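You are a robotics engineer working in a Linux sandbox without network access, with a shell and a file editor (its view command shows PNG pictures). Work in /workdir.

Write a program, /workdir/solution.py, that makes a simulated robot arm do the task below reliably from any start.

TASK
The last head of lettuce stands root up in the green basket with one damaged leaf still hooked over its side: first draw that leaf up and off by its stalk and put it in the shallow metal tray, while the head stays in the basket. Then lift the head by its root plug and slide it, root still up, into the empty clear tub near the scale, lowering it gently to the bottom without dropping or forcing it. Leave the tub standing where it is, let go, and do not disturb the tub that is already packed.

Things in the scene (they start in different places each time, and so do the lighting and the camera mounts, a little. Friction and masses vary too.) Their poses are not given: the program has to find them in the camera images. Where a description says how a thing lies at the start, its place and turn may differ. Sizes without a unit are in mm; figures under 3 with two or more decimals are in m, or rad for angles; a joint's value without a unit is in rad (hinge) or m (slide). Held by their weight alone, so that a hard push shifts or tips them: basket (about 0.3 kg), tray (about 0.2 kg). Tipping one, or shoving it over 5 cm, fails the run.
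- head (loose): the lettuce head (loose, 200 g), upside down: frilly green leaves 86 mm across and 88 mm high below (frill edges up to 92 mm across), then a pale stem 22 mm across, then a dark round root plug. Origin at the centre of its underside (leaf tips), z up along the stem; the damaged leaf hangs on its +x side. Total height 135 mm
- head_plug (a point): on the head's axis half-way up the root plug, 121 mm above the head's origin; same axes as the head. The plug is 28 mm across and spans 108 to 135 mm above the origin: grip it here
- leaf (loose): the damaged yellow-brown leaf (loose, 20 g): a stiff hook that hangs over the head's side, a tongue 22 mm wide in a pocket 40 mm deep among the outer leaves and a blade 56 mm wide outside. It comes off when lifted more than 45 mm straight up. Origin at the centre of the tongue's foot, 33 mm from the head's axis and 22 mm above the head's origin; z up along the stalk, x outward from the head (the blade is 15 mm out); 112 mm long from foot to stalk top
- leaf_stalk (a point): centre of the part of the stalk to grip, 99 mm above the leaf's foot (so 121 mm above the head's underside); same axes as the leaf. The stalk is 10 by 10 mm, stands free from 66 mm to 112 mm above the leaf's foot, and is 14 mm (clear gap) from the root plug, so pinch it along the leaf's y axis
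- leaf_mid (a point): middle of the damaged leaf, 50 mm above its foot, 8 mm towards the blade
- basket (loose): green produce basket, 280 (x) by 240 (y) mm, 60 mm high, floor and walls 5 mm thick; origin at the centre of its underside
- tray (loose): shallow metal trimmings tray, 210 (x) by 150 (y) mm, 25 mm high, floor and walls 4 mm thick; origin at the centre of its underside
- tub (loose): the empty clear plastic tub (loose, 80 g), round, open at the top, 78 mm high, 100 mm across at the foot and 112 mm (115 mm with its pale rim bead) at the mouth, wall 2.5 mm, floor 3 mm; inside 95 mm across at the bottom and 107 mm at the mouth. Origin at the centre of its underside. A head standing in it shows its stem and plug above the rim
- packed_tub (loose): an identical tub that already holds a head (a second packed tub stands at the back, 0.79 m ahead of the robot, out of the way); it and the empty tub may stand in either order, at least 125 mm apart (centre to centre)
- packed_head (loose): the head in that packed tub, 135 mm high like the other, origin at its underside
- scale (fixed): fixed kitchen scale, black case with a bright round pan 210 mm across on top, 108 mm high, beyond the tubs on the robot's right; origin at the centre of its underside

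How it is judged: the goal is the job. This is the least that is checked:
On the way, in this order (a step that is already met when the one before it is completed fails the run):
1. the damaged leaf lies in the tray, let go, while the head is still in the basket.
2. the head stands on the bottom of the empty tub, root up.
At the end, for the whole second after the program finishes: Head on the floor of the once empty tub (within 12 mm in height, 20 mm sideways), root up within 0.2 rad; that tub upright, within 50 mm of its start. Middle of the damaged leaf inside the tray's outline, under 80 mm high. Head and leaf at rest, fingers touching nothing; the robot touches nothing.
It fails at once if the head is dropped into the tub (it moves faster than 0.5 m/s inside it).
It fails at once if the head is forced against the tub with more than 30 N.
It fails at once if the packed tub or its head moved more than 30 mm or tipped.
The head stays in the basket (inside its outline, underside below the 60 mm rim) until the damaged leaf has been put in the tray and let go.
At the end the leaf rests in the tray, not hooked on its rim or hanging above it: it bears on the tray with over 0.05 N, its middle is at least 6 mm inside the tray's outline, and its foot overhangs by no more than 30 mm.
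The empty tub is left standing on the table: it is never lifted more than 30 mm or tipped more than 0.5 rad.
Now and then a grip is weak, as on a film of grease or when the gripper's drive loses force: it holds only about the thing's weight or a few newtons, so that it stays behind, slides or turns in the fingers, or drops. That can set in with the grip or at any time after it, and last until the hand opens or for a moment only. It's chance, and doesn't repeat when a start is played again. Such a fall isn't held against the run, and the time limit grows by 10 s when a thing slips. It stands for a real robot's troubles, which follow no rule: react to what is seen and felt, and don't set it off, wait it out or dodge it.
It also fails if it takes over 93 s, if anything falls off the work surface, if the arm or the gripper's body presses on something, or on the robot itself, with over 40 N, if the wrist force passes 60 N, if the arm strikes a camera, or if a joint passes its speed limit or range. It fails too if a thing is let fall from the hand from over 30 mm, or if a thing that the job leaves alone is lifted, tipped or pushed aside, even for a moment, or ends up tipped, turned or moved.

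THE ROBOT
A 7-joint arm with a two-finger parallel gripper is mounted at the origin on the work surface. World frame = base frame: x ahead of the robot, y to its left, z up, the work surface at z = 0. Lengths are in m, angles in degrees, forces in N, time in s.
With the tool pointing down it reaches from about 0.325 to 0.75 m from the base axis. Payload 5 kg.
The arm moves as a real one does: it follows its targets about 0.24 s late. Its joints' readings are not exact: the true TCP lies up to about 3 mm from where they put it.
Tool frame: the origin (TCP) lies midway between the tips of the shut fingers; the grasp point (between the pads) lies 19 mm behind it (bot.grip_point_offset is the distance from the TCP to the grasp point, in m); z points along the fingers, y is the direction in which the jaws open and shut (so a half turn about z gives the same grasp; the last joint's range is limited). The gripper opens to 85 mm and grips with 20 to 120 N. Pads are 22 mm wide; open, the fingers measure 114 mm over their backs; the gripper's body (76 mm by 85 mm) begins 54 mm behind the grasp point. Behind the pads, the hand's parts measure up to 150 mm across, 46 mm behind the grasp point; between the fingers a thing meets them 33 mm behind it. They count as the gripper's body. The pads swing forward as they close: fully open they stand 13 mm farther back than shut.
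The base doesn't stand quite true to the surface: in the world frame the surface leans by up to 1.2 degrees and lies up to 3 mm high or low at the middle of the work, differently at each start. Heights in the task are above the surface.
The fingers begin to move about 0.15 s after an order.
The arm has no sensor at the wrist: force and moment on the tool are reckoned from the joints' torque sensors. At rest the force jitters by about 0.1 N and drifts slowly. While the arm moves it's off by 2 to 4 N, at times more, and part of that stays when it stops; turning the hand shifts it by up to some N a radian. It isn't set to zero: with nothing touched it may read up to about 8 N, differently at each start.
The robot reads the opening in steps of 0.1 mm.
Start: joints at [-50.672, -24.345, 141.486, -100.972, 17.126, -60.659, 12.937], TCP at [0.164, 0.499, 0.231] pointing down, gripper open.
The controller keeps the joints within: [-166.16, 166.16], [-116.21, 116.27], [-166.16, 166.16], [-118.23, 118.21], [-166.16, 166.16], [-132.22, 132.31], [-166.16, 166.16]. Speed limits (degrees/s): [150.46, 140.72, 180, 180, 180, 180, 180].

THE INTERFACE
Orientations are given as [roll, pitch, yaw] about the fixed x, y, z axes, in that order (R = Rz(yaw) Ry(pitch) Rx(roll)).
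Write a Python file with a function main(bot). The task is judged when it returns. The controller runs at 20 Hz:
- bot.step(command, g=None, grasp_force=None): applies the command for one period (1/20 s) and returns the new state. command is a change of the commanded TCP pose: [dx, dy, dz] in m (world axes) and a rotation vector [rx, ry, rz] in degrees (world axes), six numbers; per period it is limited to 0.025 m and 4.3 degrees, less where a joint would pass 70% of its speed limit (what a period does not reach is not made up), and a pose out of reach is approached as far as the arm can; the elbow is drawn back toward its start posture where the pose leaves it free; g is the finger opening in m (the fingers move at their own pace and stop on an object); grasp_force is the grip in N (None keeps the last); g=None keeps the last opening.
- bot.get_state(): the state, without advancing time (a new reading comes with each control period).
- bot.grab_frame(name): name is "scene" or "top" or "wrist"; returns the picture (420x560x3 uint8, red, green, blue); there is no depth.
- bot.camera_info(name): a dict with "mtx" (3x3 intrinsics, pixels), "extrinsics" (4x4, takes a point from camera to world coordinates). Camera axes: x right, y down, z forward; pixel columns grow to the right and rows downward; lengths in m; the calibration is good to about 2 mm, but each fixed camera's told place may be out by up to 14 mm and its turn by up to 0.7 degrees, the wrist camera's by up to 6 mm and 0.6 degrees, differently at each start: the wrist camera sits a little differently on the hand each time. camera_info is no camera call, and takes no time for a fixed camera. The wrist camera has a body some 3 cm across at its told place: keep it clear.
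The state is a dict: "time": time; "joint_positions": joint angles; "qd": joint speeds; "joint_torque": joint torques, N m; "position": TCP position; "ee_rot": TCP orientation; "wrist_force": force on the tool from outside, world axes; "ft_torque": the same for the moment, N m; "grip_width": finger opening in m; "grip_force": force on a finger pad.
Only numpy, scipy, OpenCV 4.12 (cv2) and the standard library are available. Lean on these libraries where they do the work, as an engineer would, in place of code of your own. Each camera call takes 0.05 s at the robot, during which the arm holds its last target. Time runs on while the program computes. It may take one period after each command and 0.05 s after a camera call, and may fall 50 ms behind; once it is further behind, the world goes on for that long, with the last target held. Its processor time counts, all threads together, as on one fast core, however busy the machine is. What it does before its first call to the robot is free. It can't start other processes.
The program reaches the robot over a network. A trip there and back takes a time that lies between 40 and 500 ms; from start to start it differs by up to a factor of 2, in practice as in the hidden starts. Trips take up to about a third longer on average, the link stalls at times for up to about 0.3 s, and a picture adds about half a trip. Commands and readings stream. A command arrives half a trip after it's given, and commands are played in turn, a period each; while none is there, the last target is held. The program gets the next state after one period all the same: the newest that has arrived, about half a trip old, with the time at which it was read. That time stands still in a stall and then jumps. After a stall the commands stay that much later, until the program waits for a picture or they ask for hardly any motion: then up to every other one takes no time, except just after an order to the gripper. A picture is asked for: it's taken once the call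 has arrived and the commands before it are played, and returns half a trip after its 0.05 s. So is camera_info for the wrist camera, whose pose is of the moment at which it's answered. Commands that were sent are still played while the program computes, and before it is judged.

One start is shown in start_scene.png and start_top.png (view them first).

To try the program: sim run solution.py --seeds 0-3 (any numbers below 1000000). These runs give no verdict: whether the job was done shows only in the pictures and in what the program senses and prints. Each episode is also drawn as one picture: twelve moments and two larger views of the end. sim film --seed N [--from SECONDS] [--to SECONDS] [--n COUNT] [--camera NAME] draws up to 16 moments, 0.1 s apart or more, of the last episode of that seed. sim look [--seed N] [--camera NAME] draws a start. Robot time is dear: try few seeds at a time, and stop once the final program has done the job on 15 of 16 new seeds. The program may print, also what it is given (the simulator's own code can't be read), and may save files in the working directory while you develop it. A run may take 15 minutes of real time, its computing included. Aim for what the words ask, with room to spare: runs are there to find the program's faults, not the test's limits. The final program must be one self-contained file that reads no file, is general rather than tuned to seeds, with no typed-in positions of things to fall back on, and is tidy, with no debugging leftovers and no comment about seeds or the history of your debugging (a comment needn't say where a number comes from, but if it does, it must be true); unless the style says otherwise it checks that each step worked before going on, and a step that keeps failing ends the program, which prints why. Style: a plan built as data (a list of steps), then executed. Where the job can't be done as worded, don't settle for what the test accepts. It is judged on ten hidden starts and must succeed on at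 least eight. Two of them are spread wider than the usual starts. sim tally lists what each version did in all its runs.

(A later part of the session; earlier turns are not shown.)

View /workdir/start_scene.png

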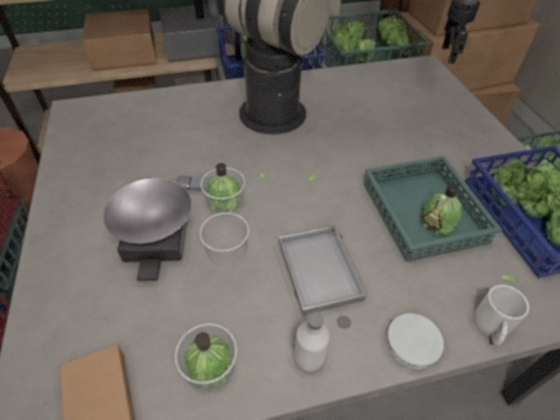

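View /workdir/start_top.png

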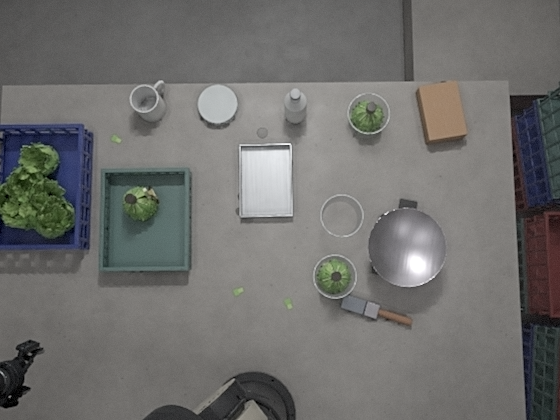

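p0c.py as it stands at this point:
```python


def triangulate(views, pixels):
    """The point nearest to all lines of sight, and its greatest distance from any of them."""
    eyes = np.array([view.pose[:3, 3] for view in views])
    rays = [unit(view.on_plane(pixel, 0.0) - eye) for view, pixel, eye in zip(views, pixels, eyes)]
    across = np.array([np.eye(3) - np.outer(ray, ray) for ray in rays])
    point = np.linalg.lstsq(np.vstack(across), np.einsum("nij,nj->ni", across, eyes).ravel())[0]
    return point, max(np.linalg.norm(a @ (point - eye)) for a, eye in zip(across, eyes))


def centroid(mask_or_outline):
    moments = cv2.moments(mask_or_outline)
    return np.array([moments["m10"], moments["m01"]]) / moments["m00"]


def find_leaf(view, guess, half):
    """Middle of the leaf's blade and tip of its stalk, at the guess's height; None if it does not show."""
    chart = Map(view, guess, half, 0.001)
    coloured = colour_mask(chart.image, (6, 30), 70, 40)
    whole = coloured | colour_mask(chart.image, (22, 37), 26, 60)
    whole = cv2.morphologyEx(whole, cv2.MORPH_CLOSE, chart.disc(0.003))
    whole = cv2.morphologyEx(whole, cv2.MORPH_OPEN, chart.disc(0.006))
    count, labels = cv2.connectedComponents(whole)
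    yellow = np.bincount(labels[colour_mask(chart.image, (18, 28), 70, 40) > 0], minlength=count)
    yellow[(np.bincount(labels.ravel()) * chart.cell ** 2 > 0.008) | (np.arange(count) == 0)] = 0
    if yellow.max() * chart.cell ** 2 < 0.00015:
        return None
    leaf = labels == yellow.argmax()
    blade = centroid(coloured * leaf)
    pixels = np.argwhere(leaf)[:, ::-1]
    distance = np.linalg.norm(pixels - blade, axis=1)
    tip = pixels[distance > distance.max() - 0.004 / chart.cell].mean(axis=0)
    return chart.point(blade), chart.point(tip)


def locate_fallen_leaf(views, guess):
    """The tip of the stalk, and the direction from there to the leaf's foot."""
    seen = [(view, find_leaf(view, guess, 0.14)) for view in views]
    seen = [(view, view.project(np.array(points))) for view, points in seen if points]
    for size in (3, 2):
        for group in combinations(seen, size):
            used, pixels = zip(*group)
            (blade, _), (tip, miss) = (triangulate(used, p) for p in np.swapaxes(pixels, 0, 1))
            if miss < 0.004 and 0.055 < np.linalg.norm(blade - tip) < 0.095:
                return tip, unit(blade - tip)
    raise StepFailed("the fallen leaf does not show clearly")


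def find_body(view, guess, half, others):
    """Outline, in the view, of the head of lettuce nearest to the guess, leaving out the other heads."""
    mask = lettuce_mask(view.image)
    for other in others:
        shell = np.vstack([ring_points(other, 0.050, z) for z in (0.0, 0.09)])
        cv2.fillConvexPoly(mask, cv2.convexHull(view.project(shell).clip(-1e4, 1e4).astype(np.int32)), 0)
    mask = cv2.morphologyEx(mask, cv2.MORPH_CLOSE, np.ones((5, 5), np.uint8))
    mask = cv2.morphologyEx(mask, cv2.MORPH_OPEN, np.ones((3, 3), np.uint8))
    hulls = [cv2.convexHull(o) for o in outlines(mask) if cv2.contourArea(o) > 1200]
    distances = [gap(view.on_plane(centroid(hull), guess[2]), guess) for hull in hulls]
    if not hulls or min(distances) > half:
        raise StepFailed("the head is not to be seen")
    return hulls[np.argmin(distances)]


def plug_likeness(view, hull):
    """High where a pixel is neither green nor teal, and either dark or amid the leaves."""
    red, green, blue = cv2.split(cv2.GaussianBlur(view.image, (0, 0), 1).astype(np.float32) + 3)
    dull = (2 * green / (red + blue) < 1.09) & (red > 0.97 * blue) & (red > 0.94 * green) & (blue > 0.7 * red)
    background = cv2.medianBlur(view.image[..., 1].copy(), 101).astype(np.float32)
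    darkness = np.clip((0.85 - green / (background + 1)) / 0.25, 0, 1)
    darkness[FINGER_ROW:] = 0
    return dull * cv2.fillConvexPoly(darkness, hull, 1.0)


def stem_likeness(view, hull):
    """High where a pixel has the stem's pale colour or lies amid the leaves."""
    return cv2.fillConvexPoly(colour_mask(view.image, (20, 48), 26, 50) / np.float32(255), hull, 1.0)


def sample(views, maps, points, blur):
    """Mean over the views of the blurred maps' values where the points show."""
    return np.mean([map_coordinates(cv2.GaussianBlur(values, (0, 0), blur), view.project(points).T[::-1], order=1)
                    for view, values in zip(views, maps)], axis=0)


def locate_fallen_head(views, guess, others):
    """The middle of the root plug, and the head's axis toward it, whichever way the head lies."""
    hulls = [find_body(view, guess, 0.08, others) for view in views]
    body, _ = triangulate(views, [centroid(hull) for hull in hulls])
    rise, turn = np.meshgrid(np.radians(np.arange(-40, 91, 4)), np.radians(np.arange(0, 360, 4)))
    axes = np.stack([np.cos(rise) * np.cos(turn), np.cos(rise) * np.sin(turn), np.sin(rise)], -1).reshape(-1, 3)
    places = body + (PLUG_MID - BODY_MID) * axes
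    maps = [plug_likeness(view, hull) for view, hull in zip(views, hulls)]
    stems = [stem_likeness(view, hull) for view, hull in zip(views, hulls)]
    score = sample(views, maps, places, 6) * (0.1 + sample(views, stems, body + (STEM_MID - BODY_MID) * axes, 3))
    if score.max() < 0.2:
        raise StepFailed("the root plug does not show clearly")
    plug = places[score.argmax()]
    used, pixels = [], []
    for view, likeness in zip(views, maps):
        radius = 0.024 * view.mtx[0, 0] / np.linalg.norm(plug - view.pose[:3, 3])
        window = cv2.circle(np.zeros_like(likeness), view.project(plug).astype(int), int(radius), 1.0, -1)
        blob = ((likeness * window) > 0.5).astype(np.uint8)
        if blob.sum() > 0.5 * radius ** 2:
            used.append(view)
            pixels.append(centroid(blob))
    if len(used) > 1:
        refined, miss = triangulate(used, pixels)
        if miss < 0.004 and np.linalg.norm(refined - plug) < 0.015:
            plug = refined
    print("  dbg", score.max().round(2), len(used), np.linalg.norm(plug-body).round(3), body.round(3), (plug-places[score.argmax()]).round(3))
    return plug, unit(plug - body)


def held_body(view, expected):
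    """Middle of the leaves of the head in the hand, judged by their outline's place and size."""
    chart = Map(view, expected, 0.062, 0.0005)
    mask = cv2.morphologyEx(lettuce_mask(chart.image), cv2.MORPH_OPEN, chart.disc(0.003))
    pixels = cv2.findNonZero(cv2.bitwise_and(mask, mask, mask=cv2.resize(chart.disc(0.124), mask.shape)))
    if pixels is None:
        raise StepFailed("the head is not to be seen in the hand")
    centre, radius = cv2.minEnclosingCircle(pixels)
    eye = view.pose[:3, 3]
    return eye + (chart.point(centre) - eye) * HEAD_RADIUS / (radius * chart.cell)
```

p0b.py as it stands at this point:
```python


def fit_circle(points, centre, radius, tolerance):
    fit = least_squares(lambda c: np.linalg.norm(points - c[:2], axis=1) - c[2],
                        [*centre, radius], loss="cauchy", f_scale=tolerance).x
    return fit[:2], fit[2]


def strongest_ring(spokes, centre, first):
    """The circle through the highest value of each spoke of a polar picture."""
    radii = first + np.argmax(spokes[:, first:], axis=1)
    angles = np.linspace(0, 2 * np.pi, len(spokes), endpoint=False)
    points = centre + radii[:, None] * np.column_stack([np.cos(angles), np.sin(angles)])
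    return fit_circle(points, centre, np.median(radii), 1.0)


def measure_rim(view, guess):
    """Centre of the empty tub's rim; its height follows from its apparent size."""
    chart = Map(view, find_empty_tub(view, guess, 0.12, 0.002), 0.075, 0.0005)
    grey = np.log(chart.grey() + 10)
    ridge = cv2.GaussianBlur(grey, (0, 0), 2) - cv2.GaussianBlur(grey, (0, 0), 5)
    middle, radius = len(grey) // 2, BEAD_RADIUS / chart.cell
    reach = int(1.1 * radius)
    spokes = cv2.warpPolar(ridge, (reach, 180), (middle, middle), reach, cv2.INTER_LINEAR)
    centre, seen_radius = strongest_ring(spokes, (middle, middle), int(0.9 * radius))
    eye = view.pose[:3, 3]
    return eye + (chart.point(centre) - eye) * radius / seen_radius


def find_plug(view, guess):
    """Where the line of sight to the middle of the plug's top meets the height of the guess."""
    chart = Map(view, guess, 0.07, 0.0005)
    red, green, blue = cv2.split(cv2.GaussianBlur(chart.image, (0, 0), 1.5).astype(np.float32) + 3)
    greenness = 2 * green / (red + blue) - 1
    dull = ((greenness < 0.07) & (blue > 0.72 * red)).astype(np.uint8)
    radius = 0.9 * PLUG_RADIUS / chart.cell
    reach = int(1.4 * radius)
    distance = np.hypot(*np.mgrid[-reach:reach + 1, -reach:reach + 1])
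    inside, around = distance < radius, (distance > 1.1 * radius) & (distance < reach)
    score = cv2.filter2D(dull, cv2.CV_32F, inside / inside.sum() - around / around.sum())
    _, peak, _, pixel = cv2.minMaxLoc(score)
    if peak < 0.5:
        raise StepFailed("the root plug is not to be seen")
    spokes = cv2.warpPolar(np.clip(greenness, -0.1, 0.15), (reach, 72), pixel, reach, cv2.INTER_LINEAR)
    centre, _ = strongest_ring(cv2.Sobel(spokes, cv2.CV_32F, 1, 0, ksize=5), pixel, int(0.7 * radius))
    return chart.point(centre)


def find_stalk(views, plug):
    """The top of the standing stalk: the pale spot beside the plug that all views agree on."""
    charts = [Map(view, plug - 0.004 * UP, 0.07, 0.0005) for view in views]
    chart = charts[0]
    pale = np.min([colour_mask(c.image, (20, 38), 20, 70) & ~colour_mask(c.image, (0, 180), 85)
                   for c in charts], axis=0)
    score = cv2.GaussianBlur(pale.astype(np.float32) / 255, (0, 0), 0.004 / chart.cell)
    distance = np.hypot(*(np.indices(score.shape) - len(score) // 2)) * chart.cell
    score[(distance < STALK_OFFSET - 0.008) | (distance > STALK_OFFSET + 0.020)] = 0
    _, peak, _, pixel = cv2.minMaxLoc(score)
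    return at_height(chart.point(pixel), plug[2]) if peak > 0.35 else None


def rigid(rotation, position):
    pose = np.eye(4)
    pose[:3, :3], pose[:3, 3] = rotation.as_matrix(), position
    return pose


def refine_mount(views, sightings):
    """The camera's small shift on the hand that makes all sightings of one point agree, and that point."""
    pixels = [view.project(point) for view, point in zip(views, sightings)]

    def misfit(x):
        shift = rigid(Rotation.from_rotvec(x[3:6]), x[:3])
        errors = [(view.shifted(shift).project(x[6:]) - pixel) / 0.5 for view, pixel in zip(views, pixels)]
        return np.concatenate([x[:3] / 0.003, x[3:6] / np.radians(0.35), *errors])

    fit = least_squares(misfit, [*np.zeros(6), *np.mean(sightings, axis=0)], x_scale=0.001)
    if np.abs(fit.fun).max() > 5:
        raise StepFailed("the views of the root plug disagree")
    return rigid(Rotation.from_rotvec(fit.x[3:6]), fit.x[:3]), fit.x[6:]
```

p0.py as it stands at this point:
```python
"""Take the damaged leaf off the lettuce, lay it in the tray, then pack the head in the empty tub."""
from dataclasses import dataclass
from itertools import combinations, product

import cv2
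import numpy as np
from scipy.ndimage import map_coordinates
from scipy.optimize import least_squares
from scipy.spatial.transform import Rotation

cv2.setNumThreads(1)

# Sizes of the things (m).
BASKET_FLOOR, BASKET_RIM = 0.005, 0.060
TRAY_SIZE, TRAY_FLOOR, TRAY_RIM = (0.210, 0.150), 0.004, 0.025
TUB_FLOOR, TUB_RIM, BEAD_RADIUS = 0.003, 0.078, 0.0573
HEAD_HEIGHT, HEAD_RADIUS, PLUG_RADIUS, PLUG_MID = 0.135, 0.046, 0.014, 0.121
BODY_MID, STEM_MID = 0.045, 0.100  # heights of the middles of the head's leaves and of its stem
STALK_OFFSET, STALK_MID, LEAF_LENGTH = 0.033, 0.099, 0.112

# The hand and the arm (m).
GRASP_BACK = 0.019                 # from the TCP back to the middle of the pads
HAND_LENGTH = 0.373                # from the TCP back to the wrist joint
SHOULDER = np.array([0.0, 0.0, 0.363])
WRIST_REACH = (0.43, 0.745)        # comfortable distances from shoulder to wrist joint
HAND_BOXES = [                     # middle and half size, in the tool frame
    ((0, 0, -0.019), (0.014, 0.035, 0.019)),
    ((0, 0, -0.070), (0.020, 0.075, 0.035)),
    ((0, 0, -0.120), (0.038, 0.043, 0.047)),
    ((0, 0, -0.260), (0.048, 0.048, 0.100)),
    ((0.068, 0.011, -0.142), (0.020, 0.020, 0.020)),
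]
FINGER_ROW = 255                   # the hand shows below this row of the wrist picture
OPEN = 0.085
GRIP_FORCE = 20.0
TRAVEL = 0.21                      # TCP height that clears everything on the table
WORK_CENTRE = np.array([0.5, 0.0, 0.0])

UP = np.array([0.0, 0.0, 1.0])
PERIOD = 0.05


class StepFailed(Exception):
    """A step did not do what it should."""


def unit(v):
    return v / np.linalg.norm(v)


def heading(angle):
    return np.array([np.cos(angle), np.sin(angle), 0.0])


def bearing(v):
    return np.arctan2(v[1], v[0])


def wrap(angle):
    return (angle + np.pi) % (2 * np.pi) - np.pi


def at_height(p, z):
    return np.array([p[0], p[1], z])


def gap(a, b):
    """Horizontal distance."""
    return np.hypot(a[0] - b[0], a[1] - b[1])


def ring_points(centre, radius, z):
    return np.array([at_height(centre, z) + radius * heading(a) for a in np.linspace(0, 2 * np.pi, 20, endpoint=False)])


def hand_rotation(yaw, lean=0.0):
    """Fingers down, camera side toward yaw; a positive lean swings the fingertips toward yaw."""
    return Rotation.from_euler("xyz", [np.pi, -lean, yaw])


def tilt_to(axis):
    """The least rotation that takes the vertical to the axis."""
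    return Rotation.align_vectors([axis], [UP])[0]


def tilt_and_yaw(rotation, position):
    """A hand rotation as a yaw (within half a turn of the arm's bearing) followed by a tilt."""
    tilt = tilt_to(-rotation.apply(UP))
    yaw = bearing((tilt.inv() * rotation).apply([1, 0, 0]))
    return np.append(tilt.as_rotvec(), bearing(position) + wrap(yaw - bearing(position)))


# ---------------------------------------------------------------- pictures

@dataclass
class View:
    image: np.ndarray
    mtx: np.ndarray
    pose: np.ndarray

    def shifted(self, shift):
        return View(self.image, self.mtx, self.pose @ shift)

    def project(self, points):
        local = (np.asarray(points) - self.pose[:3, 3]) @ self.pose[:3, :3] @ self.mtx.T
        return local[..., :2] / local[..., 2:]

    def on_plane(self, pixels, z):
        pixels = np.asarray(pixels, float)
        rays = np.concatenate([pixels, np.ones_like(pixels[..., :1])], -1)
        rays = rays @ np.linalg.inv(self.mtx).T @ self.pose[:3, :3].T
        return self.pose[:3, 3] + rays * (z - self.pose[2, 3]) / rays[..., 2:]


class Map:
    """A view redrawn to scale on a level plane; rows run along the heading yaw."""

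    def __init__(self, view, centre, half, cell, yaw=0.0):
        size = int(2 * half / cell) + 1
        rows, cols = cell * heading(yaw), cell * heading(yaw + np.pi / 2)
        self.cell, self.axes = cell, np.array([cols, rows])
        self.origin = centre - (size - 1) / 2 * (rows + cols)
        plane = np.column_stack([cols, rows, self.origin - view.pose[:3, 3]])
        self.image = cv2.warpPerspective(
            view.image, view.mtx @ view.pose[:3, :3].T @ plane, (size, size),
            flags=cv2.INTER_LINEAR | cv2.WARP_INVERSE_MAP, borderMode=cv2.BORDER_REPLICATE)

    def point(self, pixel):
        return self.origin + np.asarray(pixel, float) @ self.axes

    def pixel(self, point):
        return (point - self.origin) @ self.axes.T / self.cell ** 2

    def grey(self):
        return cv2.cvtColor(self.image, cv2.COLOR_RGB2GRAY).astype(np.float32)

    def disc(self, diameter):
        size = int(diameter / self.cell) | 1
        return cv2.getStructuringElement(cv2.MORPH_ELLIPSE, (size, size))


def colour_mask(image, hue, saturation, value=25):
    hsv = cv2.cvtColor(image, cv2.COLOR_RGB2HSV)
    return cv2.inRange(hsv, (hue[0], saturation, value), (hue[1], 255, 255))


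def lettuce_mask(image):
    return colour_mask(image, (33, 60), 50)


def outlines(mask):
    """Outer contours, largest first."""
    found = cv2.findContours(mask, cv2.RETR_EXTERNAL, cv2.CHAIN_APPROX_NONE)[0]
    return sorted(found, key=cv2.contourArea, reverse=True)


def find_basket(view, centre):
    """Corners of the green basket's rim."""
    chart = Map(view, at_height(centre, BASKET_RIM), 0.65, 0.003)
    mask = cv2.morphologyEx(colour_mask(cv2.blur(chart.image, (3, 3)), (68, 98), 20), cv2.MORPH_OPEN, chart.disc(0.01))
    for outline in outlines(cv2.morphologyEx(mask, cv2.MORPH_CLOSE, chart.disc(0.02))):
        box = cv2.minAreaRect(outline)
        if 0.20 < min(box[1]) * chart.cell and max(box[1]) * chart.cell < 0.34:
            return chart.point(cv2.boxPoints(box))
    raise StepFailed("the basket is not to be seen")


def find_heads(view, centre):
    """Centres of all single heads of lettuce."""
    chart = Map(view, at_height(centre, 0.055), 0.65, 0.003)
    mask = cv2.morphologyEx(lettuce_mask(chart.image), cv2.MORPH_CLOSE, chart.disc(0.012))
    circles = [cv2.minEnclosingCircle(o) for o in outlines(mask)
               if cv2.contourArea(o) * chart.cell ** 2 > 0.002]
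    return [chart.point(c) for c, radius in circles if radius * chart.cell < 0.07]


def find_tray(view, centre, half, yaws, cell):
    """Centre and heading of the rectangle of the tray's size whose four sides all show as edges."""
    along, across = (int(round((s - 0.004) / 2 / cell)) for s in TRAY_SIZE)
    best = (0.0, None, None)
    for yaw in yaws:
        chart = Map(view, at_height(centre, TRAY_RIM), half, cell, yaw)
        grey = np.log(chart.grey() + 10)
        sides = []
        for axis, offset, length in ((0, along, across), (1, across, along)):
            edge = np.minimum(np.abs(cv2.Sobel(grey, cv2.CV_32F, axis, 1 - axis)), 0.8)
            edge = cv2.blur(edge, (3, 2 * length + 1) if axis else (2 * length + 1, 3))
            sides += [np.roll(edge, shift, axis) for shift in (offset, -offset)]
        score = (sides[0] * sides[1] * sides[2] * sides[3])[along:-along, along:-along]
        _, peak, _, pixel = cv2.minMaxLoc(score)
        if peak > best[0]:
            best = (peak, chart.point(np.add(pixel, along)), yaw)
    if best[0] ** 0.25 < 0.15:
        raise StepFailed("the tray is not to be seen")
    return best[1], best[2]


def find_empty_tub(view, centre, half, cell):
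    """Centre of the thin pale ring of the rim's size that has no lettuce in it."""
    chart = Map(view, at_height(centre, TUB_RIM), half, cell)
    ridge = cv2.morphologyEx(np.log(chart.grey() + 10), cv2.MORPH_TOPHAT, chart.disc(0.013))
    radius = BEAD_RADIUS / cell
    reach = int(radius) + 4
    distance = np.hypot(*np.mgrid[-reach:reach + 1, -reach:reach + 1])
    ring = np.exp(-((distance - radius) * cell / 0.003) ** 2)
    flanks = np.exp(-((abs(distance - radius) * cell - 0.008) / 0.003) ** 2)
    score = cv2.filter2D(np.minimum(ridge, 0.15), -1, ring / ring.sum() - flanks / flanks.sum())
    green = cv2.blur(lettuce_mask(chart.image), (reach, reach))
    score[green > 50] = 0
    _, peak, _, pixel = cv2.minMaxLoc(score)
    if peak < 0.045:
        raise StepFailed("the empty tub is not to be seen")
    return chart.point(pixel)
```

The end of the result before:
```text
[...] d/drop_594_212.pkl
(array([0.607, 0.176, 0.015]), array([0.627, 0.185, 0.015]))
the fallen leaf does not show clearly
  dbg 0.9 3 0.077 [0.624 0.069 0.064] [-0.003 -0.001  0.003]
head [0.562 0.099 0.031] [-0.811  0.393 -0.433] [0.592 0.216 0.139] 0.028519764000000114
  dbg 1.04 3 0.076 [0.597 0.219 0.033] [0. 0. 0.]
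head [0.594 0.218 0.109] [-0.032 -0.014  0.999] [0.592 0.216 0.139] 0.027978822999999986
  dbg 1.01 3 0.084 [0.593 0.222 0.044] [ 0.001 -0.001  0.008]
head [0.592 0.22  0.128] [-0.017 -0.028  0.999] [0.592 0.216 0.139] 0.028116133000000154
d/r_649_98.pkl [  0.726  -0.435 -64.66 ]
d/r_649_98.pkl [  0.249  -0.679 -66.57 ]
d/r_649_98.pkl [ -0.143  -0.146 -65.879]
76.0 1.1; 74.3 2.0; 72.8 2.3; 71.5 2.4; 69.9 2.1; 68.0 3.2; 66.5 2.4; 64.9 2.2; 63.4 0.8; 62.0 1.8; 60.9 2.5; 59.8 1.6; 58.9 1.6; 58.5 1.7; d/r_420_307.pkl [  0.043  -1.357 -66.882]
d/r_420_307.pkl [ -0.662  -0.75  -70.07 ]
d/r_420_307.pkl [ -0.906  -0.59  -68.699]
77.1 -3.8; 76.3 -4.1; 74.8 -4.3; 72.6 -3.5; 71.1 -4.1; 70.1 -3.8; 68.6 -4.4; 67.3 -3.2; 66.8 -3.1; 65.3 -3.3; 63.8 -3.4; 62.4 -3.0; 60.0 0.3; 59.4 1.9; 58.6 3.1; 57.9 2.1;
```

```bash
cd /workdir; python3 - <<'E'
s=open('p0c.py').read()
a=s.index("def stem_likeness"); b=s.index("def sample"); s=s[:a]+s[b:]
a=s.index("    stems = "); b=s.index("    if score.max() < 0.2")
s=s[:a]+'''    stems = sample(views, [pale_mask(view.image) / 255 for view in views], body + (STEM_MID - BODY_MID) * axes, 3)
    stem_hidden = np.clip(2 * axes[:, 2] - 1, 0, 0.7)
    score = sample(views, maps, places, 6) * (0.1 + np.maximum(stems, stem_hidden))
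'''+s[b:]
s=s.replace("score.max() < 0.2","score.max() < 0.15")
open('p0c.py','w').write(s)
s=open('p0b.py').read()
s=s.replace('''np.min([colour_mask(c.image, (20, 38), 20, 70) & ~colour_mask(c.image, (0, 180), 85)
                   for c in charts], axis=0)''','''np.min([pale_mask(c.image) for c in charts], axis=0)''')
open('p0b.py','w').write(s)
s=open('p0.py').read()
s=s.replace('''def outlines''','''def pale_mask(image):
    """The cream of the leaf's stalk and the head's stem."""
    return colour_mask(image, (20, 38), 20, 70) & ~colour_mask(image, (0, 180), 85)


def outlines''')
open('p0.py','w').write(s)
E
python3 t3.py | grep -v '^(\|r_'; python3 - <<'E'
import pickle,cv2,numpy as np
v=pickle.load(open('d/drop_566_123.pkl','rb'))[1]
cv2.imwrite('z.png',np.hstack([v[i][1][...,::-1] for i in (9,10,11)]))
E
```

View /workdir/m.png

View /workdir/z.png

```text
d/drop_549_288.pkl
leaf [ 0.753  0.115 -0.002] [-0.975 -0.163  0.153] -0.007045229557559231
  dbg 0.58 2 0.078 [0.547 0.15  0.051] [-0.003  0.004 -0.001]
head [0.56  0.219 0.086] [0.164 0.883 0.439] [0.557 0.294 0.133] 0.03823022900000006
  dbg 0.78 3 0.081 [0.56  0.294 0.051] [-0.     0.001  0.005]
head [0.558 0.297 0.131] [-0.032  0.031  0.999] [0.557 0.294 0.133] 0.03821767899999995
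  dbg 0.43 2 0.076 [0.554 0.305 0.02 ] [0. 0. 0.]
head [0.549 0.312 0.095] [-0.058  0.087  0.995] [0.557 0.294 0.133] 0.03842086900000008
d/drop_566_123.pkl
leaf [0.444 0.064 0.024] [ 0.967 -0.228  0.113] 0.0013933631688595226
  dbg 0.44 2 0.076 [0.584 0.098 0.041] [0. 0. 0.]
head [0.568 0.163 0.077] [-0.214  0.857  0.469] [0.571 0.134 0.141] 0.04016882200000005
  dbg 0.78 3 0.086 [0.576 0.132 0.056] [ 0.001 -0.     0.01 ]
head [0.574 0.132 0.142] [-0.021  0.001  1.   ] [0.571 0.134 0.141] 0.039609130999999964
  dbg 0.68 2 0.076 [0.569 0.138 0.042] [0. 0. 0.]
head [0.567 0.139 0.118] [-0.028  0.021  0.999] [0.571 0.134 0.141] 0.03905502999999988
d/drop_594_212.pkl
the fallen leaf does not show clearly
  dbg 0.51 3 0.075 [0.624 0.069 0.064] [-0.002 -0.006 -0.001]
head [0.561 0.101 0.038] [-0.832  0.425 -0.356] [0.592 0.216 0.139] 0.03622562600000001
  dbg 0.75 3 0.076 [0.597 0.219 0.033] [0. 0. 0.]
head [0.594 0.218 0.109] [-0.032 -0.014  0.999] [0.592 0.216 0.139] 0.03536724400000013
  dbg 0.73 3 0.084 [0.593 0.222 0.044] [ 0.001 -0.001  0.008]
head [0.592 0.22  0.128] [-0.017 -0.028  0.999] [0.592 0.216 0.139] 0.03572901500000003
77.1 -3.8; 76.3 -4.1; 74.8 -4.3; 72.6 -3.5; 71.1 -4.1; 70.1 -3.8; 68.6 -4.4; 67.3 -3.2; 66.8 -3.1; 65.3 -3.3; 63.8 -3.4; 62.4 -3.0; 60.0 0.3; 59.4 1.9; 58.6 3.1; 57.9 2.1;
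```

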